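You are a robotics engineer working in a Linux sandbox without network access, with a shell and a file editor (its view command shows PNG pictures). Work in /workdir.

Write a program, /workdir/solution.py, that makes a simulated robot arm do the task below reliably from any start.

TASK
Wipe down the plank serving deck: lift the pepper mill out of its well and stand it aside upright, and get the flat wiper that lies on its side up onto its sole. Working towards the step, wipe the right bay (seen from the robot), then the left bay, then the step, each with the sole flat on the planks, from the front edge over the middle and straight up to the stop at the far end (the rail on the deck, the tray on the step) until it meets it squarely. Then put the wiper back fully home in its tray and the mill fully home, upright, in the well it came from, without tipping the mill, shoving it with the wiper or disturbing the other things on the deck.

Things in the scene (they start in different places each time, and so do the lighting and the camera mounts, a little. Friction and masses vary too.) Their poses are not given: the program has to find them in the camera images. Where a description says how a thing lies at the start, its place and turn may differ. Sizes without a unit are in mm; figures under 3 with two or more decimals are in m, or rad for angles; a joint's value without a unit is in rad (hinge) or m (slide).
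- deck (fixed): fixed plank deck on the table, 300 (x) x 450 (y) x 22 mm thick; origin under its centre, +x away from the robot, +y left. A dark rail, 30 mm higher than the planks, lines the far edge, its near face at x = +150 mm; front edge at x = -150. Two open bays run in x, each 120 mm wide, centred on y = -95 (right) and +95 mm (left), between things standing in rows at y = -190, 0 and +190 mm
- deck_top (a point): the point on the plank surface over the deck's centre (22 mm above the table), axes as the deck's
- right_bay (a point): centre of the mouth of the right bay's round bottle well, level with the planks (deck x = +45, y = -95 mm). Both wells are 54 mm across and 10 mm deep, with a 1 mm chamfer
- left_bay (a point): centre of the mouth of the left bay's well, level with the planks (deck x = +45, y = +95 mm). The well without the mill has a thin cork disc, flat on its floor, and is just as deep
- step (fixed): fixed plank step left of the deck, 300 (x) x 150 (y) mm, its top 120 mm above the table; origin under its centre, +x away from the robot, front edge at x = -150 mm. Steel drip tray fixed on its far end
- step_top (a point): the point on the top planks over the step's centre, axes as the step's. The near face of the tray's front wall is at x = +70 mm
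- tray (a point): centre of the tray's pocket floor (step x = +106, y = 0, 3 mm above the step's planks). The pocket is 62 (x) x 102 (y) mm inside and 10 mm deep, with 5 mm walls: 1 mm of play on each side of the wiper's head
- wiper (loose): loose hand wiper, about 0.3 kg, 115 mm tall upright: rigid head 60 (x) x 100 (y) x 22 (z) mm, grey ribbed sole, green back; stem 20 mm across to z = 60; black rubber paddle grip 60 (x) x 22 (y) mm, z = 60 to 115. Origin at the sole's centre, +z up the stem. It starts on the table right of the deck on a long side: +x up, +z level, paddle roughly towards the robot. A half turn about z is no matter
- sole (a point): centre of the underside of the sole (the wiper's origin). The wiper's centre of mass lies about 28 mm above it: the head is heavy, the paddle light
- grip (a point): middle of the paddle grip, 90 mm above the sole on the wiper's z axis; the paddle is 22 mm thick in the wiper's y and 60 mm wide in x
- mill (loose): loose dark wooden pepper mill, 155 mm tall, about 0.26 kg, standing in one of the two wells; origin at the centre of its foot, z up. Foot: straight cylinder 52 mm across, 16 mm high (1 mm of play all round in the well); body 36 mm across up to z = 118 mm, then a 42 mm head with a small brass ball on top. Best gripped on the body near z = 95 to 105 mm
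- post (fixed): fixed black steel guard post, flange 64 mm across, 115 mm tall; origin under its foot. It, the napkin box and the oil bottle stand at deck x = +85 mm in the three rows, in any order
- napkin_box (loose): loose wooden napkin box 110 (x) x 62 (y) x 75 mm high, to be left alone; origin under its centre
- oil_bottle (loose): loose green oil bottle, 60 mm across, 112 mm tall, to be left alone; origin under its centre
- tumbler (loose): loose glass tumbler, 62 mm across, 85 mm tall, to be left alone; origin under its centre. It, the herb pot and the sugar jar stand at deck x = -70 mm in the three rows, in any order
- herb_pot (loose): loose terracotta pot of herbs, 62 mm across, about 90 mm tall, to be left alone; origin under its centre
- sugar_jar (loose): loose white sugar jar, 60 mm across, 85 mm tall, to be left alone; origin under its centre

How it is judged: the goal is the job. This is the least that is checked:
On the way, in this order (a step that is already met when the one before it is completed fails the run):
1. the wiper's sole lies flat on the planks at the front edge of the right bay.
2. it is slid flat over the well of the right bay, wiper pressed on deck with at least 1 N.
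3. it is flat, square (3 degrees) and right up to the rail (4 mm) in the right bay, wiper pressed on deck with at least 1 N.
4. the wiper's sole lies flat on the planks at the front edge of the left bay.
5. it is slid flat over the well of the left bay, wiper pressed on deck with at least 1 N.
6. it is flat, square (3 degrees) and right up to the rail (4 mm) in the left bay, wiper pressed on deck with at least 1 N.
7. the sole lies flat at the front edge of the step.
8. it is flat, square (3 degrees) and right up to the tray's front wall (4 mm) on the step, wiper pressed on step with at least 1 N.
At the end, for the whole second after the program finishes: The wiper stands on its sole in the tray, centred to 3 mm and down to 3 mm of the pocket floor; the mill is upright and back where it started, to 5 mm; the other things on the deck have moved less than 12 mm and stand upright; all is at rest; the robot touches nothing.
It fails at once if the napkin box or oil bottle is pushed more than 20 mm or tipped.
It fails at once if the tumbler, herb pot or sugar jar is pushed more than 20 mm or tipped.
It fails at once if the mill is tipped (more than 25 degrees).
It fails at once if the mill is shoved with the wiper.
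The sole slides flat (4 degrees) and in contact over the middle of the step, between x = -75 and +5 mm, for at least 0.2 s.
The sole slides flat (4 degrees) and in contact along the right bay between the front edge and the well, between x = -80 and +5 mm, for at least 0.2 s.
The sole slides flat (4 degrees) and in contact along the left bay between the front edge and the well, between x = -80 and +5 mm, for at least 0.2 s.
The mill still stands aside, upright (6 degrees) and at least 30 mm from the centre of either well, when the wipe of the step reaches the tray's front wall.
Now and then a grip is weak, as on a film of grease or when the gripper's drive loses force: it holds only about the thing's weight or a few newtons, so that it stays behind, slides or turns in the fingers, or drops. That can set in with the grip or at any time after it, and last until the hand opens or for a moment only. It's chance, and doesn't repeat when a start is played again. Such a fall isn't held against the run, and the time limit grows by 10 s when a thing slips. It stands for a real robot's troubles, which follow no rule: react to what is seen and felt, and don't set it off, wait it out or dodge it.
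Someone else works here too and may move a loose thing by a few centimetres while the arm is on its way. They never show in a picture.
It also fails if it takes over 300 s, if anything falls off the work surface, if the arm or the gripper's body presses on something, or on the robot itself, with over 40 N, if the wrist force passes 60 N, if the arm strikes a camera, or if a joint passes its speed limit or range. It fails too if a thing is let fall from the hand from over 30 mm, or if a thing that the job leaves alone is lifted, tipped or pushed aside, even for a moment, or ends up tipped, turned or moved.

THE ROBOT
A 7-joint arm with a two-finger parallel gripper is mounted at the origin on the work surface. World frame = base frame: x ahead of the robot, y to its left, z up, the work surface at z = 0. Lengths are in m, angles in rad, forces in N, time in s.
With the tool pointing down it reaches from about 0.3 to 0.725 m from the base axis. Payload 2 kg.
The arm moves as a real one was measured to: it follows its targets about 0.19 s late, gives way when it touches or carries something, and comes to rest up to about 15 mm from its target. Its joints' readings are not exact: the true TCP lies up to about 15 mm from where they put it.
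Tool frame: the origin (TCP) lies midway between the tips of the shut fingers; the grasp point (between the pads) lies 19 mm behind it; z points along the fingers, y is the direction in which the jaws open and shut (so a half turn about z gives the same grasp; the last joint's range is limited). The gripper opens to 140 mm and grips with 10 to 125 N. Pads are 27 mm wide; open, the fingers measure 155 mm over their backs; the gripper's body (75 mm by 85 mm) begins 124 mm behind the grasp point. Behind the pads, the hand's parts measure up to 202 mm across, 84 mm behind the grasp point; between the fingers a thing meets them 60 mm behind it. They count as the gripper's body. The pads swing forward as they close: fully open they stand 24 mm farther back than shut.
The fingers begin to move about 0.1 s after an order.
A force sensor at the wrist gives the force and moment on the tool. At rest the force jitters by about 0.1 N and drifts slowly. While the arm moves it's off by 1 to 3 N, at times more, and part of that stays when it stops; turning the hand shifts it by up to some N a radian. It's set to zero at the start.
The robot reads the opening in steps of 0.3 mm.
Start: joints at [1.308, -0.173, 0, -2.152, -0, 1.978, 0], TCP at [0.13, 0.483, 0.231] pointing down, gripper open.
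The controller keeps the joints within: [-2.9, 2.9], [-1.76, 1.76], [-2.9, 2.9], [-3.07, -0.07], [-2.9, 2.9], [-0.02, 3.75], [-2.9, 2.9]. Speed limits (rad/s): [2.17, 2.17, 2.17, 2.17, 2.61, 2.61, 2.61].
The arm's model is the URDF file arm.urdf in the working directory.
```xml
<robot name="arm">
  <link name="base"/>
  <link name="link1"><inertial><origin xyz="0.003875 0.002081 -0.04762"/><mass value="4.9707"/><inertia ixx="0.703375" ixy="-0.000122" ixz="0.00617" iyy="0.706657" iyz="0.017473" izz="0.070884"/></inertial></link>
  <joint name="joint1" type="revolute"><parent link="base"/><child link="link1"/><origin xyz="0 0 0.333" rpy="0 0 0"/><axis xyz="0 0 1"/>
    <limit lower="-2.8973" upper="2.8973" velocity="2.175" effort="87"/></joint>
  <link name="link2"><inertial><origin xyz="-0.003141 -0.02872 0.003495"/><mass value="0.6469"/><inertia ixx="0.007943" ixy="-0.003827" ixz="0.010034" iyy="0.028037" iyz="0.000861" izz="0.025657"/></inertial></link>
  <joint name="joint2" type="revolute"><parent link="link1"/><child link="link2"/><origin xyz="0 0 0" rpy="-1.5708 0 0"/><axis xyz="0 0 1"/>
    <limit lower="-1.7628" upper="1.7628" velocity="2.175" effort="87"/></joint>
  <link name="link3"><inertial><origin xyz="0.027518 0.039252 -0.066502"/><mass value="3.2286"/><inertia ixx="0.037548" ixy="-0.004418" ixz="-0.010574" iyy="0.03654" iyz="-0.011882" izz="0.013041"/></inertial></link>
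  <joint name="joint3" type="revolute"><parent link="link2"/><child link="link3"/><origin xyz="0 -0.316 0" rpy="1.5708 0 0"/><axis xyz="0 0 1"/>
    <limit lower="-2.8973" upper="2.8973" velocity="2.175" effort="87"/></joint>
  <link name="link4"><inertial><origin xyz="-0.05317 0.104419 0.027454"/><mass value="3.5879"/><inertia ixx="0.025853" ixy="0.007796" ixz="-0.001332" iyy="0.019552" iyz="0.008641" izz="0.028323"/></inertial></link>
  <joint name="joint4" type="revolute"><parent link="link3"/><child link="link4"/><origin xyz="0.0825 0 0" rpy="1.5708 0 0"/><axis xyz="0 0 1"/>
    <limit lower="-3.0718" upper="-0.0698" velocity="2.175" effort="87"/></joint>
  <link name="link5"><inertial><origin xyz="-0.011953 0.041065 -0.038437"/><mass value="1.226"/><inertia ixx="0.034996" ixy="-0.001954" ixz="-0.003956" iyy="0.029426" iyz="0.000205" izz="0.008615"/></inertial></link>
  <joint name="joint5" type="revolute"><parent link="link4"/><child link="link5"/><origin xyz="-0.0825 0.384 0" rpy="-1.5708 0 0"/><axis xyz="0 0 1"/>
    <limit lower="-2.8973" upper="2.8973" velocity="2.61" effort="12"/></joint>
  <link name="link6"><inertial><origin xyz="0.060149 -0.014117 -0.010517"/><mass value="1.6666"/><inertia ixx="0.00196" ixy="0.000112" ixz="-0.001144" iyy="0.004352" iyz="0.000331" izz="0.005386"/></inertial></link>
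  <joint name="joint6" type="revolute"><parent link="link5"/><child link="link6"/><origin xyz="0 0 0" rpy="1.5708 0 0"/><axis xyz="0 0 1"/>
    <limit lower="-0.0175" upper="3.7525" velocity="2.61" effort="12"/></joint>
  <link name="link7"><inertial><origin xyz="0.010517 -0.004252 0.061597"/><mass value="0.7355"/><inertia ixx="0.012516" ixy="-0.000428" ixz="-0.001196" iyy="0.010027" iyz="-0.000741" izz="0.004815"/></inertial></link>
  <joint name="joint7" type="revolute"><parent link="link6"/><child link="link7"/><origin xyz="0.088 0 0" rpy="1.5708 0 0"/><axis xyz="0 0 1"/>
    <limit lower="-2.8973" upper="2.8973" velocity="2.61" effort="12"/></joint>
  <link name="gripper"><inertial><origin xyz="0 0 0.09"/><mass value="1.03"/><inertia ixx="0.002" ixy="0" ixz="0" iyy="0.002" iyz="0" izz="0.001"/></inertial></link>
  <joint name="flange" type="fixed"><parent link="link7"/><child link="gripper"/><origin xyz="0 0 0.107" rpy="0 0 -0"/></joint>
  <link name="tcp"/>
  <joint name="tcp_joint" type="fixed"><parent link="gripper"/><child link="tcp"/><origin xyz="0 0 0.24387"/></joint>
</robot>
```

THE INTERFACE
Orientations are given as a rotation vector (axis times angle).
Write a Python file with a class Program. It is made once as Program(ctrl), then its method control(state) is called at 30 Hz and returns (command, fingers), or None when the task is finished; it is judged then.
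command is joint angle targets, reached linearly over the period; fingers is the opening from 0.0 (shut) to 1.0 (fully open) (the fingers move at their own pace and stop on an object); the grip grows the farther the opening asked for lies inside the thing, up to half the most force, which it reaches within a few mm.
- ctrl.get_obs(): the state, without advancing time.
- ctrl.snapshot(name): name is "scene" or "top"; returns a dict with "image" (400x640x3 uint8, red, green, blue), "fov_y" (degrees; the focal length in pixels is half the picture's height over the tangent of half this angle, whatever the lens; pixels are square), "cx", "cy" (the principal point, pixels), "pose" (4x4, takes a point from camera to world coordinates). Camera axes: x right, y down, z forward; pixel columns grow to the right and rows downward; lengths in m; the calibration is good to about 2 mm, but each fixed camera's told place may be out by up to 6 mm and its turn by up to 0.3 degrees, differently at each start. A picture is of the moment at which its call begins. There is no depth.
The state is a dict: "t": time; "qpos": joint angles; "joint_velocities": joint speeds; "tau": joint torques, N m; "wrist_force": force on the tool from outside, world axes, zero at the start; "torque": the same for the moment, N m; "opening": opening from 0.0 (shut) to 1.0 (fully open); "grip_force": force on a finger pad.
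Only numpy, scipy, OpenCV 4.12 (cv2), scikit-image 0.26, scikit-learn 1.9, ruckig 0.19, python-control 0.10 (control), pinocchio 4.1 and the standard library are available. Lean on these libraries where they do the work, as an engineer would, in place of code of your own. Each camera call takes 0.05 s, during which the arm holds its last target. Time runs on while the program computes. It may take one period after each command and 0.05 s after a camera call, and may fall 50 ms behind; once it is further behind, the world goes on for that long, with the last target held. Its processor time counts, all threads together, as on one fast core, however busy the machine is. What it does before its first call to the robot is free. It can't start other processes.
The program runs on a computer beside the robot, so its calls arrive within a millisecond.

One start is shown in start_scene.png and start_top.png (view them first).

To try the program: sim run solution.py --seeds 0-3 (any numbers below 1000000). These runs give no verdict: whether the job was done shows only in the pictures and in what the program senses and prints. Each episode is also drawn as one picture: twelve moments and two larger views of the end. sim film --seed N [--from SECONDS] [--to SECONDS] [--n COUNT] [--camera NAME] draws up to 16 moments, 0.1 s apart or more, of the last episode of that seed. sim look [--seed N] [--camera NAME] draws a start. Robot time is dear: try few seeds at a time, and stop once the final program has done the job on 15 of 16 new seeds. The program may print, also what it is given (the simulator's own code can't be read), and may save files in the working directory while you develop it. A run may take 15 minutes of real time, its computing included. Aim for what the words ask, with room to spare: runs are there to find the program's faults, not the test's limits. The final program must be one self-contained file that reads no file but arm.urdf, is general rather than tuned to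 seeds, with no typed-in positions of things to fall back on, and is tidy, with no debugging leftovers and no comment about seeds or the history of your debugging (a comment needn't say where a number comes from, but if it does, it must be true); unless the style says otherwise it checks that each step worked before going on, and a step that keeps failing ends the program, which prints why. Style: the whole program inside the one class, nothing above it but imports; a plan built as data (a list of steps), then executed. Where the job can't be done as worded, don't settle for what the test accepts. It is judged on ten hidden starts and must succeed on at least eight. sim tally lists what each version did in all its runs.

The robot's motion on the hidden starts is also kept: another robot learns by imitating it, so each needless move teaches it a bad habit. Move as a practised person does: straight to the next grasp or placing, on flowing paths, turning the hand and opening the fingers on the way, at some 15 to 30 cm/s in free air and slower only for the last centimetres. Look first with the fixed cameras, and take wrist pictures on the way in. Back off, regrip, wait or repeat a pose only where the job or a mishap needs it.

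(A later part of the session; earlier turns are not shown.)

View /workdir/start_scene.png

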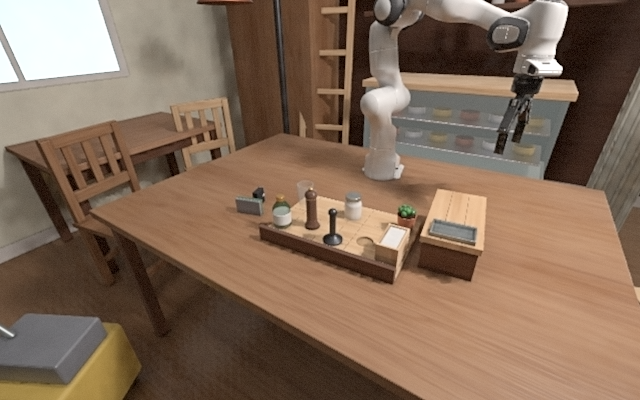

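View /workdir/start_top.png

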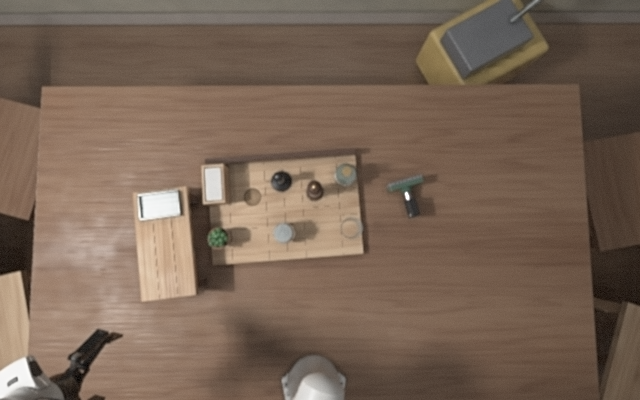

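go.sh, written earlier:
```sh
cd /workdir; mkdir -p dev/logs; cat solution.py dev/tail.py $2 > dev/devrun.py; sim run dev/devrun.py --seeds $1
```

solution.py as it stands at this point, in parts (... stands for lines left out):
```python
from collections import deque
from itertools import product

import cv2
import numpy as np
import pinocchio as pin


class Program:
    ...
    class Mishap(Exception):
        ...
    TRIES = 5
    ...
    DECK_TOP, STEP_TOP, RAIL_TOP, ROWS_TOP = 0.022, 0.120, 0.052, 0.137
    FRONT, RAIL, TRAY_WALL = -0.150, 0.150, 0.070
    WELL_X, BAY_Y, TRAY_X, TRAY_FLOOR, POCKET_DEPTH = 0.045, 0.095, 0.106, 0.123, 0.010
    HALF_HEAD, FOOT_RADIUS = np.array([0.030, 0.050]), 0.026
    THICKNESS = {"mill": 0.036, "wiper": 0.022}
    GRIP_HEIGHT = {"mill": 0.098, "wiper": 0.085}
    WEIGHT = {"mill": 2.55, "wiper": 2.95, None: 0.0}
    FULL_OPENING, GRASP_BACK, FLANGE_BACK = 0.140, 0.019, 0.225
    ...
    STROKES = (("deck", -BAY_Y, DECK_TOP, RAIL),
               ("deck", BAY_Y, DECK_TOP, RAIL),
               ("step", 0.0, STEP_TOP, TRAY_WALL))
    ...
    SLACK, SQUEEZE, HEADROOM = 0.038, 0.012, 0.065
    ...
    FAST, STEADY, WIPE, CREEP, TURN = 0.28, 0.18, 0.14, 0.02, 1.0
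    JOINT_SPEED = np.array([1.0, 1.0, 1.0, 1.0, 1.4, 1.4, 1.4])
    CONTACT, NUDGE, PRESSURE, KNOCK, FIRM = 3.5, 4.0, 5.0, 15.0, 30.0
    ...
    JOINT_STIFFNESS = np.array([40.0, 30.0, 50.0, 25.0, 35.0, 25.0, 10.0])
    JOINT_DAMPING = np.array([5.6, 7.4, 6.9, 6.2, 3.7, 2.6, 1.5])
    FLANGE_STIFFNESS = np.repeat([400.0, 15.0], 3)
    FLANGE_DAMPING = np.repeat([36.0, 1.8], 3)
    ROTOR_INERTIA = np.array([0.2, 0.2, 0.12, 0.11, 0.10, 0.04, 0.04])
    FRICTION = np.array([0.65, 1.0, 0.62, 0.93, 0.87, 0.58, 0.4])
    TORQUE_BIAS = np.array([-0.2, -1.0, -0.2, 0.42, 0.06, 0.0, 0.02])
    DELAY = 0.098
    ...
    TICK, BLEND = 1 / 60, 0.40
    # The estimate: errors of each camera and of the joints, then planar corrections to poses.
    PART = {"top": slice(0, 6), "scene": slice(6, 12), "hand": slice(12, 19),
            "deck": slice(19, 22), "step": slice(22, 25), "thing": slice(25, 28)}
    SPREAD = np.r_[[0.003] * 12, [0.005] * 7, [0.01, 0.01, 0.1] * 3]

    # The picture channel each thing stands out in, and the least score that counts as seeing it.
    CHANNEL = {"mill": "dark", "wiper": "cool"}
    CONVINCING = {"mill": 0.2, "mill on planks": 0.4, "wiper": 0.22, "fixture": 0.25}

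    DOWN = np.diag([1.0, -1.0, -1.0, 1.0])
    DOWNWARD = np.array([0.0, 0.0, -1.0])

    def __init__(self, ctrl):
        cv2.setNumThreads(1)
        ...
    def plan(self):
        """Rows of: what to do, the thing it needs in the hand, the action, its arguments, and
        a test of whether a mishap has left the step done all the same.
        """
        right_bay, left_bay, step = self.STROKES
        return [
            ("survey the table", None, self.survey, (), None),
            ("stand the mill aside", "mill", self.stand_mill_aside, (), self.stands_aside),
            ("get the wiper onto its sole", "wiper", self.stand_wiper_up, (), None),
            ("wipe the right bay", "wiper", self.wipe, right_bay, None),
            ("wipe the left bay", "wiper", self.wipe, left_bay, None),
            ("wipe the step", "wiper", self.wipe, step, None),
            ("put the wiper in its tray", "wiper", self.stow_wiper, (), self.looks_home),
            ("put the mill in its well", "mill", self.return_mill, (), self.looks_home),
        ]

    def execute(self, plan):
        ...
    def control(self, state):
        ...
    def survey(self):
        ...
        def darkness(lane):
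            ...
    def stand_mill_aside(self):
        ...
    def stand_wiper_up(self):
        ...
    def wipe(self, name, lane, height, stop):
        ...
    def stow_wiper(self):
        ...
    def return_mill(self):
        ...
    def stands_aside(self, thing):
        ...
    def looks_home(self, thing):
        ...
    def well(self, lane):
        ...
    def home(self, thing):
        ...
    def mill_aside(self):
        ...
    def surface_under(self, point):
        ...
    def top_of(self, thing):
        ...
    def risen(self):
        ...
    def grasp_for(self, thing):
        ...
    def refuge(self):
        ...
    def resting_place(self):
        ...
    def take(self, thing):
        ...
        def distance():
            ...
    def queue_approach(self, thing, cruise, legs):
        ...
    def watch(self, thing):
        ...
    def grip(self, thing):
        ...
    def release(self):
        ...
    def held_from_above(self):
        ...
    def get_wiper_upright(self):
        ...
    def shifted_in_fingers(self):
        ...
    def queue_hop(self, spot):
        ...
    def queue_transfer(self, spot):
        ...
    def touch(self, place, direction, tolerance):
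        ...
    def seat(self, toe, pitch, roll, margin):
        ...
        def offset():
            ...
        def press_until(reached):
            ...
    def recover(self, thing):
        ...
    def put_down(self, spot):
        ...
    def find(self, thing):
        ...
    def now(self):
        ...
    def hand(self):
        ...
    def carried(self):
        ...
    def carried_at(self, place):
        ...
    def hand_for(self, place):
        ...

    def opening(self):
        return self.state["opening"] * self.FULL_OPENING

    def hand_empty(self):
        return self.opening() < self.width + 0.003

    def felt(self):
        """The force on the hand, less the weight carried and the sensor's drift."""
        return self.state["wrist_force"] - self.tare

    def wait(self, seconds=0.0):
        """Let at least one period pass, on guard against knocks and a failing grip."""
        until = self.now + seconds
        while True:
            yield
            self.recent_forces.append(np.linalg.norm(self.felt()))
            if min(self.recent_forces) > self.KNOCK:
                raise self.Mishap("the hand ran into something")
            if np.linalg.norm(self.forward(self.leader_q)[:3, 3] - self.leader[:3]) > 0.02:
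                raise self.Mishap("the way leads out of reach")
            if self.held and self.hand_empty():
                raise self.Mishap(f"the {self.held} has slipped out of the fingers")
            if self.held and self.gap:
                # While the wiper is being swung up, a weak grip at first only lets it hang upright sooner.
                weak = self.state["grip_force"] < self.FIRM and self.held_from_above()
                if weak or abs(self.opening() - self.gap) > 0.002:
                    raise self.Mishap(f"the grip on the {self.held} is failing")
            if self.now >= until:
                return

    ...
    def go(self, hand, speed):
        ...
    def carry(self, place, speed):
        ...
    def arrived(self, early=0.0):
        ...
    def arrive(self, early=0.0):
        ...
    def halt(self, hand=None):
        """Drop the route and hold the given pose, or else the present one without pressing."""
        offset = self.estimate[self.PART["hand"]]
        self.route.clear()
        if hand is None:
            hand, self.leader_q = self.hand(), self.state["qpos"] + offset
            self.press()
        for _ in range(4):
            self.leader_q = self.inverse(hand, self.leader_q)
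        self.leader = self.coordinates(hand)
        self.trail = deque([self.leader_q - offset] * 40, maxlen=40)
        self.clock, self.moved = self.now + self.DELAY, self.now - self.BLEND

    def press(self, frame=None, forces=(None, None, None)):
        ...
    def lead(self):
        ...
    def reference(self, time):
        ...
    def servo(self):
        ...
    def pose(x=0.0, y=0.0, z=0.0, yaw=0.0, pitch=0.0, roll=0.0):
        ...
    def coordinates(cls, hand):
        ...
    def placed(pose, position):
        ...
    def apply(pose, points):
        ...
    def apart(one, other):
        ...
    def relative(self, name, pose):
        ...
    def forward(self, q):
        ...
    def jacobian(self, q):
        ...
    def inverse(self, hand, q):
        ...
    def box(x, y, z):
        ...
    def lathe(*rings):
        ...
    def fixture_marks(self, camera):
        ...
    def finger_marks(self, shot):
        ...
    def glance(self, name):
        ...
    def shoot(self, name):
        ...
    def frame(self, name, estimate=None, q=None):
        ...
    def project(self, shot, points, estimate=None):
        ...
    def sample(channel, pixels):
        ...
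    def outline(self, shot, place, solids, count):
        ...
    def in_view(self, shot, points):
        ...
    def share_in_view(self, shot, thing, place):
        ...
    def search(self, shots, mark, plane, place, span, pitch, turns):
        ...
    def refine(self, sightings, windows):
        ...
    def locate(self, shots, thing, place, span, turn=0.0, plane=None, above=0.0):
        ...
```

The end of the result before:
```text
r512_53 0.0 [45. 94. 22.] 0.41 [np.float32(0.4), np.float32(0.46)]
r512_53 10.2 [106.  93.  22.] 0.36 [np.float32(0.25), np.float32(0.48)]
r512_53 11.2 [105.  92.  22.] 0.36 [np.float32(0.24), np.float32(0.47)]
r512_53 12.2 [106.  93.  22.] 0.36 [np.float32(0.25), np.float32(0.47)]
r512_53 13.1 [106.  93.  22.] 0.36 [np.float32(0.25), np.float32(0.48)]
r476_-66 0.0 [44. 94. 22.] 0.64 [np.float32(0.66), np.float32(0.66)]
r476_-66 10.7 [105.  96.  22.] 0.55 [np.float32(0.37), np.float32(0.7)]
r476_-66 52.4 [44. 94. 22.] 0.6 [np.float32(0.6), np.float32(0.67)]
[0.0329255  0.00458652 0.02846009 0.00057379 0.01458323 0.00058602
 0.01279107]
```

```bash
cd /workdir && python - <<'E'
s=open('solution.py').read()
def rep(a,b):
    global s
    assert s.count(a)==1,(s.count(a),a)
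    s=s.replace(a,b)
rep('"mill on planks": 0.4','"mill on planks": 0.28')
rep('''        """Drop the route and hold the given pose, or else the present one without pressing."""''','''        """Drop the route and hold the given pose, or else stop pressing and coast to a stand."""''')
rep('''            hand, self.leader_q = self.hand(), self.state["qpos"] + offset
''','''            self.leader_q = self.state["qpos"] + offset + 0.12 * self.state["joint_velocities"]
            hand = self.forward(self.leader_q)
''')
open('solution.py','w').write(s)
E
cat > dev/fd.py <<'E'
FAULTS=[('stand the mill',lambda s:s.now>s.t0+1.25,1.5,99,False),
        ('get the wiper',lambda s:s.now>s.t0+0.02,1.7,99,False),
        ('wipe the left',lambda s:s.now>s.t0+1.1,1.6,99,False),
        ('put the mill',lambda s:s.now>s.t0+1.35,1.6,99,False)]
MOVES={}
E
bash dev/go.sh 18-19 "dev/inject.py dev/fd.py"; sim tally dev/devrun.py | tail -1
```

```text
seed 18: ran (77.9 s, 1.68 s of it while the program computed)
  peaks (forces smoothed over 0.04 s; joint_speed as a share of its limit): {'wrist_N': 8.82, 'joint_speed': 0.57}
  printed:
       5.1 INJECT weak stand the mill aside 1.5 99 False
    5.5 s, trying to stand the mill aside: the grip on the mill is failing.
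       10.7 found mill [211.  92.   0.] up 1.0 z-axis [0. 0.] x-axis [1.   0.01]
       13.4 INJECT weak get the wiper onto its sole 1.7 99 False
    15.6 s: the wiper has shifted in the fingers.
    18.2 s, trying to get the wiper onto its sole: the wiper has slid in the fingers.
       22.7 found wiper [-183. -125.    0.] up 1.0 z-axis [0. 0.] x-axis [-1.   -0.05]
    25.5 s, trying to wipe the right bay: the grip on the wiper is failing.
       30.2 found wiper [-183. -123.    0.] up 1.0 z-axis [0. 0.] x-axis [-1.   -0.06]
       38.5 INJECT weak wipe the left bay 1.6 99 False
    38.9 s, trying to wipe the left bay: the grip on the wiper is failing.
       43.8 found wiper [-119.  -93.   22.] up 1.0 z-axis [0. 0.] x-axis [1. 0.]
       63.7 INJECT weak put the mill in its well 1.6 99 False
    64.1 s, trying to put the mill in its well: the grip on the mill is failing.
       69.4 found mill [108.  94.  22.] up 1.0 z-axis [0. 0.] x-axis [ 1.   -0.01]
    Done after 76.4 s.
    r512_52 +0.9! +0.0! +0.0! +0.0! +0.3 -0.2 +0.2! +0.2 -0.1 +1.1 -0.4 seat[-0.5  2.3  1. ] -1.1! seat[-1.4 -0.4 -0.3] | min grip 0.0
seed 19: ran (72.91 s, 1.27 s of it while the program computed)
  peaks (forces smoothed over 0.04 s; joint_speed as a share of its limit): {'wrist_N': 9.28, 'joint_speed': 0.57}
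  printed:
       5.8 INJECT weak stand the mill aside 1.5 99 False
    6.1 s, trying to stand the mill aside: the grip on the mill is failing.
       11.9 found mill [209. -94.   0.] up 1.0 z-axis [0. 0.] x-axis [ 1.   -0.03]
       14.6 INJECT weak get the wiper onto its sole 1.7 99 False
    16.9 s: the wiper has shifted in the fingers.
    19.5 s, trying to get the wiper onto its sole: the wiper has slid in the fingers.
       24.2 found wiper [-182. -122.    0.] up 1.0 z-axis [0. 0.] x-axis [-1.   -0.02]
       32.3 INJECT weak wipe the left bay 1.6 99 False
    32.7 s, trying to wipe the left bay: the grip on the wiper is failing.
       37.5 found wiper [-113.  -95.   22.] up 1.0 z-axis [0. 0.] x-axis [ 1. -0.]
       58.2 INJECT weak put the mill in its well 1.6 99 False
    58.6 s, trying to put the mill in its well: the grip on the mill is failing.
       64.2 found mill [106. -95.  22.] up 1.0 z-axis [0. 0.] x-axis [ 1. -0.]
    Done after 71.4 s.
    r551_20 +0.0! +0.0! +0.0! +0.3 -0.5 +2.9! +0.2 -2.0 +0.6 -1.7 seat[-0.6 -0.3  1.6] +0.0! seat[-2.7  1.4 -0.6] | min grip 0.0
seed 18 drawn, picture: /workdir/pics/film_52_18.png
seed 19 drawn, picture: /workdir/pics/film_52_19.png
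2 run
version 12, dev/devrun.py as it stands: 2 runs, on seeds 18-19; peak wrist force 9 N, highest fall 0 mm, largest shift of a thing to be left alone 1 mm
```

```bash
cd /workdir && python - <<'E'
s=open('solution.py').read()
a=s[s.index('            if self.held and self.gap:\n'):s.index('            if self.now >= until:')]
b='''            if self.held and self.gap and self.grip_failing():
                raise self.Mishap(f"the grip on the {self.held} is failing")
'''
s=s.replace(a,b)
a='''    def felt(self):
'''
b='''    def grip_failing(self):
        if abs(self.opening() - self.gap) > 0.002:
            return True
        # Once the wiper is swinging up, the best place for it is still the one it is heading for.
        can_stop = self.held_from_above() or self.apart(self.carried(), self.where[self.held]) < 0.010
        return can_stop and self.state["grip_force"] < self.FIRM

'''+a
s=s.replace(a,b)
open('solution.py','w').write(s)
E
cat > dev/fe.py <<'E'
FAULTS=[('get the wiper',lambda s:s.now>s.t0+0.0,1.5,99,False),
        ('put the wiper',lambda s:s.now>s.t0+0.35,1.6,99,False)]
MOVES={}
_Inj=Program
class Program(_Inj):
    grips=0;fake=False
    def grip(s,th):
        s.grips+=1;s.fake=s.grips in(1,5)
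        try: yield from super().grip(th)
        finally: s.fake=False
    def control(s,st):
        return super().control(dict(st,grip_force=min(st['grip_force'],17.0)) if s.fake else st)
E
sed -i 's/s.now<a\[.t.\]+0.3)/s.now<a["t"]+0.22)/' dev/inject.py
bash dev/go.sh 20 "dev/inject.py dev/fe.py"; sim tally dev/devrun.py | tail -1
```

```text
seed 20: ran (65.08 s, 1.31 s of it while the program computed)
  peaks (forces smoothed over 0.04 s; joint_speed as a share of its limit): {'wrist_N': 8.56, 'joint_speed': 0.54}
  printed:
    4.7 s, trying to stand the mill aside: the fingers closed to 34 mm with 17 N.
       11.9 INJECT weak get the wiper onto its sole 1.5 99 False
    12.2 s, trying to get the wiper onto its sole: the grip on the wiper is failing.
       17.5 found wiper [  85. -376.   30.] up 0.0 z-axis [-1. -0.] x-axis [0. 0.]
    26.6 s, trying to wipe the right bay: the fingers closed to 20 mm with 17 N.
       41.9 INJECT weak put the wiper in its tray 1.6 99 False
    42.2 s, trying to put the wiper in its tray: the grip on the wiper is failing.
       47.8 found wiper [-37. 319. 120.] up 1.0 z-axis [0. 0.] x-axis [-1.   -0.05]
    Done after 63.6 s.
    r440_-30 +1.1 +0.2! -1.6 +3.3 -0.1 -0.7 +0.2 -1.4 +0.0! -0.1 -0.0 seat[-0.9 -2.3  0.5] seat[-2.3  1.  -0.9] | min grip 0.5
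seed 20 drawn, picture: /workdir/pics/film_53_20.png
1 run
version 13, dev/devrun.py as it stands: 1 runs, on seeds 20; peak wrist force 9 N, highest fall 0 mm, largest shift of a thing to be left alone 1 mm
```

```bash
cd /workdir && cat > dev/ff.py <<'E'

_L=Program
class Program(_L):
    n=0
    def plan(s): return super().plan()[:3]
    def watch(s,th):
        r=yield from super().watch(th)
        if th=='wiper' and s.attempt==0:
            if not s.n: s.true=s.where[th].copy();s.n=1
            s.where[th]=s.pose(0.01,0.028)@s.true
        return r and s.attempt>0
E
bash dev/go.sh 21 dev/ff.py; sim tally dev/devrun.py | tail -1
```

```text
seed 21: ran (21.58 s, 0.73 s of it while the program computed)
  peaks (forces smoothed over 0.04 s; joint_speed as a share of its limit): {'wrist_N': 24.68, 'joint_speed': 0.58}
  printed:
    8.6 s: the wiper has been moved.
    9.1 s: the wiper has been moved.
    9.6 s, trying to get the wiper onto its sole: the hand ran into something.
    9.6 s, trying to get the wiper onto its sole: the hand ran into something.
       13.0 found wiper [  67. -378.   30.] up 0.0 z-axis [-0.99 -0.12] x-axis [0. 0.]
    Done after 20.2 s.
    r438_32 +1.1 -3.4 | min grip 59.7
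seed 21 drawn, picture: /workdir/pics/film_54_21.png
1 run
version 14, dev/devrun.py as it stands: 1 runs, on seeds 21; peak wrist force 25 N, highest fall 0 mm, largest shift of a thing to be left alone 174 mm
```

```bash
cd /workdir && python - <<'E'
s=open('solution.py').read()
def rep(a,b):
    global s
    assert s.count(a)==1,(s.count(a),a)
    s=s.replace(a,b)
rep('''            if min(self.recent_forces) > self.KNOCK:
''','''            if min(self.recent_forces) > self.KNOCK:
                self.halt()
                yield from repeat(None, 10)
''')
rep('from itertools import product','from itertools import product, repeat')
open('solution.py','w').write(s)
E
awk 'length>120{print FILENAME": "FNR": "length}' solution.py; python -m pyflakes solution.py 2>&1 | head; for c in $(grep -oE "\b[A-Z][A-Z_]{2,}\b" solution.py | sort -u); do n=$(grep -cE "\b$c\b" solution.py); [ $n -lt 2 ] && echo "once: $c"; done; for f in $(grep -oP "def \K\w+" solution.py); do n=$(grep -cE "\b$f\b" solution.py); [ $n -lt 2 ] && echo "unused: $f"; done; sed -n 100,640p solution.py
```

```text
solution.py: 825: 123
solution.py: 853: 121
solution.py: 988: 122
once: BORDER_REPLICATE
once: INTER_LINEAR
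once: LOCAL_WORLD_ALIGNED
once: OP_FRAME
unused: __init__
        self.clock = self.moved = self.served = self.lookahead = self.load = 0.0
        self.soft, self.feeling = np.zeros((3, 3)), False
        self.push, self.push_now, self.push_trim, self.tare = np.zeros((4, 3))
        self.torque_trim = np.zeros(7)
        self.recent_forces = deque([0.0], maxlen=3)

        self.attempt = 0
        self.task = self.execute(self.plan())

    # ------------------------------------------------------------------ plan

    def plan(self):
        """Rows of: what to do, the thing it needs in the hand, the action, its arguments, and
        a test of whether a mishap has left the step done all the same.
        """
        right_bay, left_bay, step = self.STROKES
        return [
            ("survey the table", None, self.survey, (), None),
            ("stand the mill aside", "mill", self.stand_mill_aside, (), self.stands_aside),
            ("get the wiper onto its sole", "wiper", self.stand_wiper_up, (), None),
            ("wipe the right bay", "wiper", self.wipe, right_bay, None),
            ("wipe the left bay", "wiper", self.wipe, left_bay, None),
            ("wipe the step", "wiper", self.wipe, step, None),
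            ("put the wiper in its tray", "wiper", self.stow_wiper, (), self.looks_home),
            ("put the mill in its well", "mill", self.return_mill, (), self.looks_home),
        ]

    def execute(self, plan):
        for what, thing, action, arguments, done in plan:
            for attempt in range(self.TRIES):
                self.attempt = attempt
                try:
                    if thing and attempt:
                        yield from self.recover(thing)
                        if done and done(thing):
                            break
                    if thing and self.held != thing:
                        yield from self.take(thing)
                    yield from action(*arguments)
                    break
                except self.Mishap as mishap:
                    print(f"{self.now:.1f} s, trying to {what}: {mishap}.")
                    self.halt()
                    yield
            else:
                print(f"Stopped: could not {what} in {self.TRIES} tries.")
                return
        print(f"Done after {self.now:.1f} s.")

    def control(self, state):
        self.state = state
        if self.leader is None:
            self.halt()
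        try:
            next(self.task)
        except StopIteration:
            return None
        return self.servo(), self.width / self.FULL_OPENING

    # ----------------------------------------------------------------- steps

    def survey(self):
        """Find the deck, the step, the mill, the wiper and the true place of the fingers."""
        self.estimate, self.covariance = np.zeros(len(self.SPREAD)), np.diag(self.SPREAD ** 2)
        shots = [self.shoot("top"), self.shoot("scene")]
        around, turns = self.pose(0.5), np.radians(np.arange(-15, 16, 3))
        for (name, slab, _, _), span in zip(self.fixture_marks("top"), ((0.2, 0.3), (0.15, 0.1))):
            mark = (name, slab, "plank", lambda p: p[:, 2] >= 0)
            self.anchor[name], score = self.search(shots[:1], mark, around, around, span, 0.008, turns)
            if score < self.CONVINCING["fixture"]:
                raise self.Mishap(f"the {name} is not in sight")
            around = self.pose(*self.apply(self.anchor[name], (0, 0.35, 0)))
        if self.refine([(shot, self.fixture_marks(shot["name"])) for shot in shots], (7, 5, 3, 1.5)) < 0.5:
            raise self.Mishap("the two cameras disagree about the deck and the step")
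        self.refine([(shot, self.finger_marks(shot)) for shot in shots], (8, 6, 4, 2.5, 1.5))

        def darkness(lane):
            body = self.apply(self.well(lane), self.lathe((0.008, 0.05), (0.008, 0.10)))
            return sum(self.sample(shot["dark"], self.project(shot, body)[None]).mean() for shot in shots)

        self.mill_lane = max((-self.BAY_Y, self.BAY_Y), key=darkness)
        self.where["mill"] = self.home("mill")
        right_of_deck = self.frame("deck") @ self.pose(0.05, -0.40, self.HALF_HEAD[0], pitch=-np.pi / 2)
        self.where["wiper"], score = self.locate(shots[:1], "wiper", right_of_deck, (0.15, 0.15), 0.7)
        if score < self.CONVINCING["wiper"]:
            raise self.Mishap("the wiper is not in sight")
        yield
        self.halt()

    def stand_mill_aside(self):
        """Lift the mill over the rail and stand it on the table just behind."""
        spot = self.mill_aside()
        self.queue_hop(spot)
        self.carry(self.pose(z=0.008) @ spot, self.STEADY)
        if not (yield from self.touch(spot, self.DOWNWARD, 0.015)):
            raise self.Mishap("the mill has slid in the fingers")
        yield from self.release()

    def stand_wiper_up(self):
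        """Swing the wiper upright on the way to the mouth of the right bay, and stand it there."""
        if self.held_from_above():
            return
        deck = self.frame("deck")
        spot = deck @ self.pose(self.FRONT + self.HALF_HEAD[0], -self.BAY_Y, self.DECK_TOP)
        _, y, z = self.relative("deck", self.hand())[:3, 3]
        beside_deck = y < -0.28
        height = (self.DECK_TOP if beside_deck else self.ROWS_TOP) + 0.025
        hand_height = height + self.GRIP_HEIGHT["wiper"]
        if beside_deck:
            nearly_upright = self.hand_for(deck @ self.pose(pitch=-0.45))
            self.go(self.pose(z=0.025) @ self.hand(), self.STEADY)
            self.go(self.placed(nearly_upright, self.apply(deck, (self.FRONT - 0.045, -0.295, hand_height))), self.FAST)
        else:
            self.go(self.pose(z=hand_height - z) @ self.hand(), self.STEADY)
        entry = deck @ self.pose(self.FRONT - 0.012, -self.BAY_Y, height)
        self.carry(entry, self.FAST)
        while len(self.route) > 1 or np.linalg.norm((self.hand_for(entry) - self.hand())[:3, 3]) > 0.14:
            yield from self.wait()
        if (yield from self.shifted_in_fingers()):
            self.route.clear()
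            self.carry(entry, self.STEADY)
        self.carry(spot @ self.pose(z=0.010), self.STEADY)
        if not (yield from self.touch(spot, self.DOWNWARD, 0.012)):
            raise self.Mishap("the wiper has slid in the fingers")
        yield from self.release()

    def wipe(self, name, lane, height, stop):
        """One stroke, pressed on the planks, from the front edge up to the stop."""
        yield from self.get_wiper_upright()
        base = self.frame(name)
        start = base @ self.pose(self.FRONT + self.HALF_HEAD[0] - 0.002, lane, height)
        end = base @ self.pose(stop - self.HALF_HEAD[0], lane, height)
        if not self.carried_at(start):
            self.queue_transfer(start)
            if not (yield from self.touch(start, self.DOWNWARD, 0.005)):
                raise self.Mishap("the wiper has slid in the fingers")
        self.press(base, (None, None, -self.PRESSURE))
        self.carry(end @ self.pose(-0.012), self.WIPE)
        loads = []
        while self.route:
            yield from self.wait()
            loads.append(self.felt()[2])
            if abs(self.carried()[2, 3] - height) > 0.006:
                raise self.Mishap("the sole is no longer flat on the planks")
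        if np.median(loads) < self.PRESSURE / 2:
            raise self.Mishap("the sole was not pressed on the planks")
        if not (yield from self.touch(end, base[:3, 0], 0.007)):
            raise self.Mishap("the wiper has turned in the fingers")
        self.press(base, (self.PRESSURE, None, -self.PRESSURE))
        yield from self.wait(0.25)
        if not self.carried_at(end):
            raise self.Mishap("the wiper gave way at the stop")
        self.press()

    def stow_wiper(self):
        """From the tray's front wall, which tells where the pocket is, lift the wiper in."""
        yield from self.get_wiper_upright()
        step = self.frame("step")
        at_wall = step @ self.pose(self.TRAY_WALL - self.HALF_HEAD[0], 0, self.STEP_TOP)
        if not self.carried_at(at_wall):
            self.queue_transfer(at_wall @ self.pose(-0.02))
            for place, direction in ((at_wall @ self.pose(-0.02), self.DOWNWARD), (at_wall, step[:3, 0])):
                if not (yield from self.touch(place, direction, 0.007)):
                    raise self.Mishap("the wiper sits askew in the fingers")
        self.carry(at_wall @ self.pose(-0.004, 0, 0.027), self.STEADY)
        side = -1 if self.attempt % 2 else 1
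        yield from self.seat(self.HALF_HEAD * (1, side), 0.075, -0.045 * side, 0.005 + 0.001 * self.attempt)
        yield from self.release()
        if not self.looks_home("wiper"):
            raise self.Mishap("the wiper does not look fully home")

    def return_mill(self):
        self.queue_hop(self.home("mill"))
        yield from self.seat((-self.FOOT_RADIUS, 0.0), -0.10, 0.0, 0.004 + 0.001 * self.attempt)
        yield from self.release()
        self.go(self.risen(), self.FAST)
        yield from self.arrive()
        if not self.looks_home("mill"):
            raise self.Mishap("the mill does not look fully home")

    def stands_aside(self, thing):
        return self.relative("deck", self.where[thing])[0, 3] > self.RAIL

    def looks_home(self, thing):
        """Check by eye that a thing stands down in its pocket, not up on the rim."""
        home = self.home(thing)
        if self.apart(self.where[thing], home) > 0.008:
            return False
        upright_plane = home @ self.pose(pitch=np.pi / 2)
        found, score = self.locate([self.shoot("scene")], thing, home, (0.02, 0.02), 0.0, upright_plane, above=0.018)
        _, aside, up = (np.linalg.inv(home) @ found)[:3, 3]
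        return score > self.CONVINCING[thing] and up < 0.0045 and abs(aside) < 0.010

    # ---------------------------------------------------------------- places

    def well(self, lane):
        return self.frame("deck") @ self.pose(self.WELL_X, lane, self.DECK_TOP - self.POCKET_DEPTH)

    def home(self, thing):
        if thing == "mill":
            return self.well(self.mill_lane)
        return self.frame("step") @ self.pose(self.TRAY_X, 0, self.TRAY_FLOOR)

    def mill_aside(self):
        return self.frame("deck") @ self.pose(self.RAIL + 0.068, self.mill_lane)

    def surface_under(self, point):
        """The height of the step, deck or table under a point."""
        for name, half_width, height in (("step", 0.075, self.STEP_TOP), ("deck", 0.225, self.DECK_TOP)):
            x, y, _ = self.apply(np.linalg.inv(self.frame(name)), point)
            if abs(x) < -self.FRONT and abs(y) < half_width:
                return height
        return 0.0

    def top_of(self, thing):
        return max(self.apply(self.where[thing], solid)[:, 2].max() for solid in self.solids[thing])

    def risen(self):
        """The hand's pose straight above where it is, clear of whatever stands around it."""
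        hand = self.hand()
        tops = [self.top_of(thing) for thing, place in self.where.items() if self.apart(place, hand) < 0.12]
        return self.pose(z=max(0.0, max([self.ROWS_TOP] + tops) + self.HEADROOM - hand[2, 3])) @ hand

    def grasp_for(self, thing):
        """The hand's pose for gripping a thing as it now stands or lies.

        A lying wiper is taken with the hand well tilted, so that the wrist can turn it upright.
        Standing things are taken with the slight tilt that suits the arm's reach.
        """
        place, deck = self.where[thing], self.frame("deck")
        centre = self.apply(place, (0, 0, self.GRIP_HEIGHT[thing]))
        if thing == "mill":
            heading, tilt = deck[:3, 0], 0.2
        elif place[2, 2] > 0.7:
            heading, tilt = place[:3, 0] * np.sign(place[:3, 0] @ deck[:3, 0]), 1.2 * (deck[0, 3] - 0.5)
        else:
            heading, tilt = -place[:3, 2], 0.58
            centre[2] += 0.004
        return self.pose(*centre, np.arctan2(heading[1], heading[0]), -tilt) @ self.DOWN

    def refuge(self):
        """The nearest flat place to put the carried thing down."""
        if self.held == "mill":
            behind_well = self.frame("deck") @ self.pose(self.WELL_X + 0.06, self.mill_lane, self.DECK_TOP)
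            options = [self.mill_aside(), behind_well]
        else:
            options = []
            for name, lane, height, stop in self.STROKES:
                x = np.clip(self.relative(name, self.carried())[0, 3], self.FRONT + self.HALF_HEAD[0], stop - 0.055)
                options.append(self.frame(name) @ self.pose(x, lane, height))
        return min(options, key=lambda spot: np.linalg.norm((spot - self.carried())[:3, 3]))

    def resting_place(self):
        """Where to put the carried thing down after a mishap: right below it if that is safe."""
        here = self.carried()
        safe = [self.where[self.held]] + ([self.home("wiper")] if self.held == "wiper" else [])
        for place in safe:
            if self.apart(place, here) < 0.015:
                return place
        height = here[2, 3] - self.surface_under(here[:3, 3])
        on_rim = self.held == "mill" and self.apart(self.home("mill"), here) < 0.04 and height > -self.POCKET_DEPTH
        return self.pose(z=-max(height, 0.0)) @ here if height < 0.010 and not on_rim else self.refuge()

    # -------------------------------------------------------------- gripping

    def take(self, thing):
        """Reach for a thing, watching on the way in case it is moved, and grip it."""
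        def distance():
            return np.linalg.norm((self.grasp_for(thing) - self.hand())[:3, 3])

        if distance() < 0.02:
            self.go(self.grasp_for(thing), self.STEADY)
        else:
            self.go(self.risen(), self.FAST)
            while self.route:
                yield from self.wait()
            self.width = self.THICKNESS[thing] + self.SLACK
            cruise = max(self.top_of(thing), self.ROWS_TOP) + self.HEADROOM
            self.queue_approach(thing, cruise, 3)
            last_look = self.top_of(thing) + self.HEADROOM + 0.012 - self.grasp_for(thing)[2, 3]
            close = False
            while not close:
                next_look = self.now + 0.4
                while self.now < next_look and distance() > last_look:
                    yield from self.wait()
                close = distance() <= last_look + 0.03
                legs = 3 if (yield from self.watch(thing)) else len(self.route)
                if legs > len(self.route):
                    self.halt()
                    cruise, close = max(self.hand()[2, 3], self.top_of(thing) + self.HEADROOM), False
                self.queue_approach(thing, cruise, legs)
        yield from self.arrive(0.12)
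        yield from self.grip(thing)

    def queue_approach(self, thing, cruise, legs):
        """Make the route the last few of three legs: over the thing, down around it, onto the grasp."""
        grasp = self.grasp_for(thing)
        self.route.clear()
        for height, speed in ((cruise - grasp[2, 3], self.FAST), (0.015, self.STEADY), (0.0, 0.08))[3 - legs:]:
            self.go(self.pose(z=height) @ grasp, speed)

    def watch(self, thing):
        """Take one picture on the way in and tell whether the thing has been moved.

        While the mill is on the deck, the picture serves to place the fingers instead.
        """
        place = self.where[thing]
        shot = yield from self.glance("scene" if thing == "mill" else "top")
        if thing == "mill" and not self.stands_aside(thing):
            on_deck = self.relative("deck", place)
            self.refine([(shot, self.finger_marks(shot))], (3, 2, 1.5))
            self.where[thing] = self.frame("deck") @ on_deck
            return False
        found, score = self.locate([shot], thing, place, (0.07, 0.07), 0.0 if thing == "mill" else 0.42)
        in_view = min(self.share_in_view(shot, thing, pose) for pose in (place, found))
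        if score < self.CONVINCING[thing] or in_view < 0.6:
            return False
        if self.apart(found, place) < 0.009:
            # The arm knows where it stood the mill better than the camera does.
            self.where[thing] = place if thing == "mill" else found
            return False
        if score < 1.1 * self.locate([shot], thing, place, (0.005, 0.005))[1]:
            return False
        print(f"{self.now:.1f} s: the {thing} has been moved.")
        self.where[thing] = found
        return True

    def grip(self, thing):
        self.width = self.THICKNESS[thing] - self.SQUEEZE
        self.unloaded = self.tare[2]
        deadline = self.now + 0.6
        while self.state["grip_force"] < self.FIRM and self.now < deadline:
            yield
        yield
        self.gap, force = self.opening(), self.state["grip_force"]
        if abs(self.gap - self.THICKNESS[thing]) > 0.005 or force < self.FIRM:
            raise self.Mishap(f"the fingers closed to {self.gap * 1000:.0f} mm with {force:.0f} N")
        # The pads centre and square the thing; its place along them stays as it was seen.
        place = np.linalg.inv(self.hand()) @ self.where[thing]
        up, side = place[:3, 2] * (1, 0, 1), np.array([0.0, -1.0, 0.0])
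        up /= np.linalg.norm(up)
        self.in_hand = np.eye(4)
        self.in_hand[:3] = np.c_[np.cross(side, up), side, up, place[:3, 3] * (1, 0, 1)]
        self.held = thing
        self.tare[2] = self.unloaded - self.WEIGHT[thing]

    def release(self):
        thing, self.held = self.held, None
        self.where[thing] = self.carried()
        self.width = self.THICKNESS[thing] + self.SLACK
        self.tare[2] = self.unloaded
        self.press()
        yield from self.wait(0.15)

    def held_from_above(self):
        return self.carried()[2, 2] > 0.9 and self.hand()[2, 2] < -0.9

    def get_wiper_upright(self):
        """If the wiper had to be picked up lying again, stand it up and take it from above."""
        if not self.held_from_above():
            yield from self.stand_wiper_up()
            yield from self.take("wiper")

    def shifted_in_fingers(self):
        """See whether the wiper has swung or slid in the fingers, and if so note how it now hangs."""
        shot = yield from self.glance("scene")
        hand = self.frame("hand", q=shot["q"])
        between_pads, place = hand @ self.pose(roll=np.pi / 2), hand @ self.in_hand
        _, as_gripped = self.locate([shot], "wiper", place, (0.005, 0.005), 0.0, between_pads)
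        found, score = self.locate([shot], "wiper", place, (0.025, 0.025), 1.6, between_pads)
        if score < max(self.CONVINCING["wiper"], 1.25 * as_gripped):
            return False
        print(f"{self.now:.1f} s: the wiper has shifted in the fingers.")
        self.in_hand = np.linalg.inv(hand) @ found
        return True

    # -------------------------------------------------- carrying and placing

    def queue_hop(self, spot):
        """Queue the mill's carry straight up and then across, over the rail if need be, to above a spot."""
        x, y, _ = self.relative("deck", self.carried())[:3, 3]
        near_rail = max(x, self.relative("deck", spot)[0, 3]) > self.RAIL - 0.035
        height = (self.RAIL_TOP if near_rail else self.DECK_TOP) + 0.026
        corners = [self.carried()[:2, 3], spot[:2, 3]]
        if abs(y - self.mill_lane) > 0.03 and x > self.RAIL:
            corners.insert(1, self.apply(self.frame("deck"), (self.RAIL + 0.03, self.mill_lane, 0))[:2])
        for corner in corners:
            self.carry(self.placed(spot, (*corner, height)), self.STEADY)

    def queue_transfer(self, spot):
        """Queue the upright wiper's carry to just over a spot, low along the bays and round the rows."""
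        deck, here = self.frame("deck"), self.carried()
        x, y, z = self.relative("deck", here)[:3, 3]
        there = self.relative("deck", spot)[:3, 3]
        height = max(z, there[2]) + 0.022
        self.carry(self.placed(here, self.apply(deck, (x - 0.004, y, max(z, self.DECK_TOP) + 0.016))), self.STEADY)
        if self.surface_under(here[:3, 3]) == self.STEP_TOP or abs(y - there[1]) < 0.015:
            corners = [there[:2]]
        elif there[2] > self.RAIL_TOP:
            corners, height = [(min(x, -0.09), y), there[:2]], height + 0.008
        else:
            corners = [(min(x, self.FRONT - 0.008), y), (self.FRONT - 0.008, there[1])]
        for corner in corners:
            self.carry(self.placed(spot, self.apply(deck, (*corner, height))), self.FAST)
        self.carry(self.pose(z=0.008) @ spot, self.STEADY)

    def touch(self, place, direction, tolerance):
        """Run the queued legs, then creep on until the carried thing meets what is at a place.

        Corrects the hold by how far off that was felt, and tells whether it was within the tolerance.
        """
        self.carry(self.pose(*direction * (tolerance + 0.008)) @ place, self.CREEP)
        free = deque([-self.state["wrist_force"] @ direction], maxlen=9)
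        while True:
            yield from self.wait()
            short = (place - self.carried())[:3, 3] @ direction
            resistance = -self.state["wrist_force"] @ direction
            if len(self.route) <= 1 and short < 0.025:
                self.feeling = True
                if resistance - np.median(free) > self.CONTACT:
                    break
            if len(self.route) > 1 or short > 0.006:
                free.append(resistance)
            if self.arrived():
                return False
        self.in_hand[:3, 3] += self.hand()[:3, :3].T @ direction * short
        self.halt(self.hand_for(place))
        return abs(short) < tolerance

    def seat(self, toe, pitch, roll, margin):
        """Dip the carried thing's toe into its pocket, slide it up to the wall, and level it as it sinks."""
        def offset():
            return (np.linalg.inv(home) @ self.carried())[:3, 3]

        def press_until(reached):
            deadline = self.now + 2.5
            while not reached():
                # The wiper may be let go of on the rim; the mill could topple there.
                strayed = np.abs(offset()[:2]).max() > margin + 0.006
                if offset()[2] < -0.005 or (strayed and self.held == "wiper"):
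                    raise self.Mishap(f"the {self.held} gives way in the fingers")
                if strayed or self.now > deadline:
                    self.halt()
                    yield from self.put_down(self.refuge())
                    raise self.Mishap(f"the {self.held} would not go in")
                yield from self.wait()

        home, forward = self.home(self.held), np.sign(toe)
        leaning = self.pose(*toe) @ self.pose(pitch=pitch, roll=roll) @ self.pose(*np.negative(toe))
        short = home @ self.pose(*-margin * forward)
        for height, speed in ((0.011, self.STEADY), (0.003, self.WIPE), (-0.008, self.CREEP)):
            self.carry(short @ self.pose(z=self.POCKET_DEPTH + height) @ leaning, speed)
        while len(self.route) > 1 or (offset()[2] > self.POCKET_DEPTH + 0.012 and not self.arrived()):
            yield from self.wait()
        # From here on even a failing grip can guide it in.
        self.feeling, self.gap = True, None
        while self.felt()[2] < self.CONTACT and not self.arrived():
            yield from self.wait()

        dipped = self.pose(z=offset()[2] - leaning[2, 3]) @ leaning
        self.halt(self.hand_for(short @ dipped))
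        self.press(home, (*self.NUDGE * forward, -self.NUDGE))
        self.carry(home @ dipped, self.CREEP)
        yield from press_until(lambda: offset()[2] < 0.0065)

        self.route.clear()
        self.press(home, (0.0, 0.0, -self.PRESSURE))
        self.carry(home @ self.pose(*offset()[:2] - 0.001 * forward), 2 * self.CREEP)
        yield from press_until(lambda: self.arrived(0.1) and offset()[2] < 0.0035 and self.felt()[2] > self.CONTACT)

    # -------------------------------------------------------------- recovery

    def recover(self, thing):
        """After a mishap: put down what is still held, let go, and find the thing afresh."""
        only_weak = not self.held and abs(self.opening() - self.THICKNESS[thing]) < 0.003
        if self.held and not self.hand_empty():
            self.gap = None
            yield from self.put_down(self.resting_place())
        if self.held:
            yield from self.release()
        self.width = self.THICKNESS[thing] + self.SLACK
        yield from self.wait(0.3)
        if not only_weak:
            yield from self.find(thing)

    def put_down(self, spot):
        """Bring the carried thing to rest on a spot; straight down as it hangs, if it is about over it."""
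        here = self.carried()
        if self.apart(spot, here) < 0.015:
            spot = self.placed(here, (*here[:2, 3], spot[2, 3]))
            self.carry(self.pose(z=np.clip((here - spot)[2, 3], 0.0, 0.010)) @ spot, self.STEADY)
        elif self.held == "wiper":
            self.queue_transfer(spot)
        else:
            self.queue_hop(spot)
            self.carry(self.pose(z=0.010) @ spot, self.STEADY)
        yield from self.arrive()
        yield from self.touch(spot, self.DOWNWARD, 0.0)

    def find(self, thing):
        """Swing the arm out of the cameras' way and search for a thing near its last known place."""
        last = self.where[thing]
        bearing = np.arctan2(last[1, 3], last[0, 3])
        bearing += -0.75 if -0.4 < bearing < 0.3 else 0.75
        self.go(self.risen(), self.FAST)
        self.go(self.pose(0.45 * np.cos(bearing), 0.45 * np.sin(bearing), 0.30) @ self.DOWN, self.FAST)
        yield from self.arrive()
        if thing == "mill":
            shots = [self.shoot("top"), self.shoot("scene")]
            in_bay = self.frame("deck") @ self.pose(self.WELL_X + 0.02, self.mill_lane, self.DECK_TOP)
            sightings = [self.locate(shots, thing, in_bay, (0.06, 0.035)),
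                         self.locate(shots, thing, self.mill_aside() @ self.pose(0.025), (0.055, 0.12))]
        else:
            shots, sightings = [self.shoot("top")], []
            for posture in (self.pose(), self.pose(z=self.HALF_HEAD[0], pitch=-np.pi / 2)):
                found = last
                for span in (0.12, 0.03):
                    guess = self.pose(*found[:2, 3], self.surface_under(self.apply(found, (0, 0, 0.03)))) @ posture
                    found, score = self.locate(shots, thing, guess, (span, span), np.pi)
                sightings.append((found, score))
        found, score = max(sightings, key=lambda sighting: sighting[1])
        on_planks = thing == "mill" and self.surface_under(found[:3, 3]) > 0
        if score < self.CONVINCING["mill on planks" if on_planks else thing]:
            raise self.Mishap(f"the {thing} is nowhere to be seen in a posture it can be taken in")
        self.where[thing] = self.home(thing) if self.apart(found, self.home(thing)) < 0.003 else found
        yield
        self.halt()

    # --------------------------------------------------------------- sensing

    @property
    def now(self):
        return self.state["t"]

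    def hand(self):
        return self.frame("hand", q=self.state["qpos"])

    def carried(self):
        return self.hand() @ self.in_hand

    def carried_at(self, place):
```

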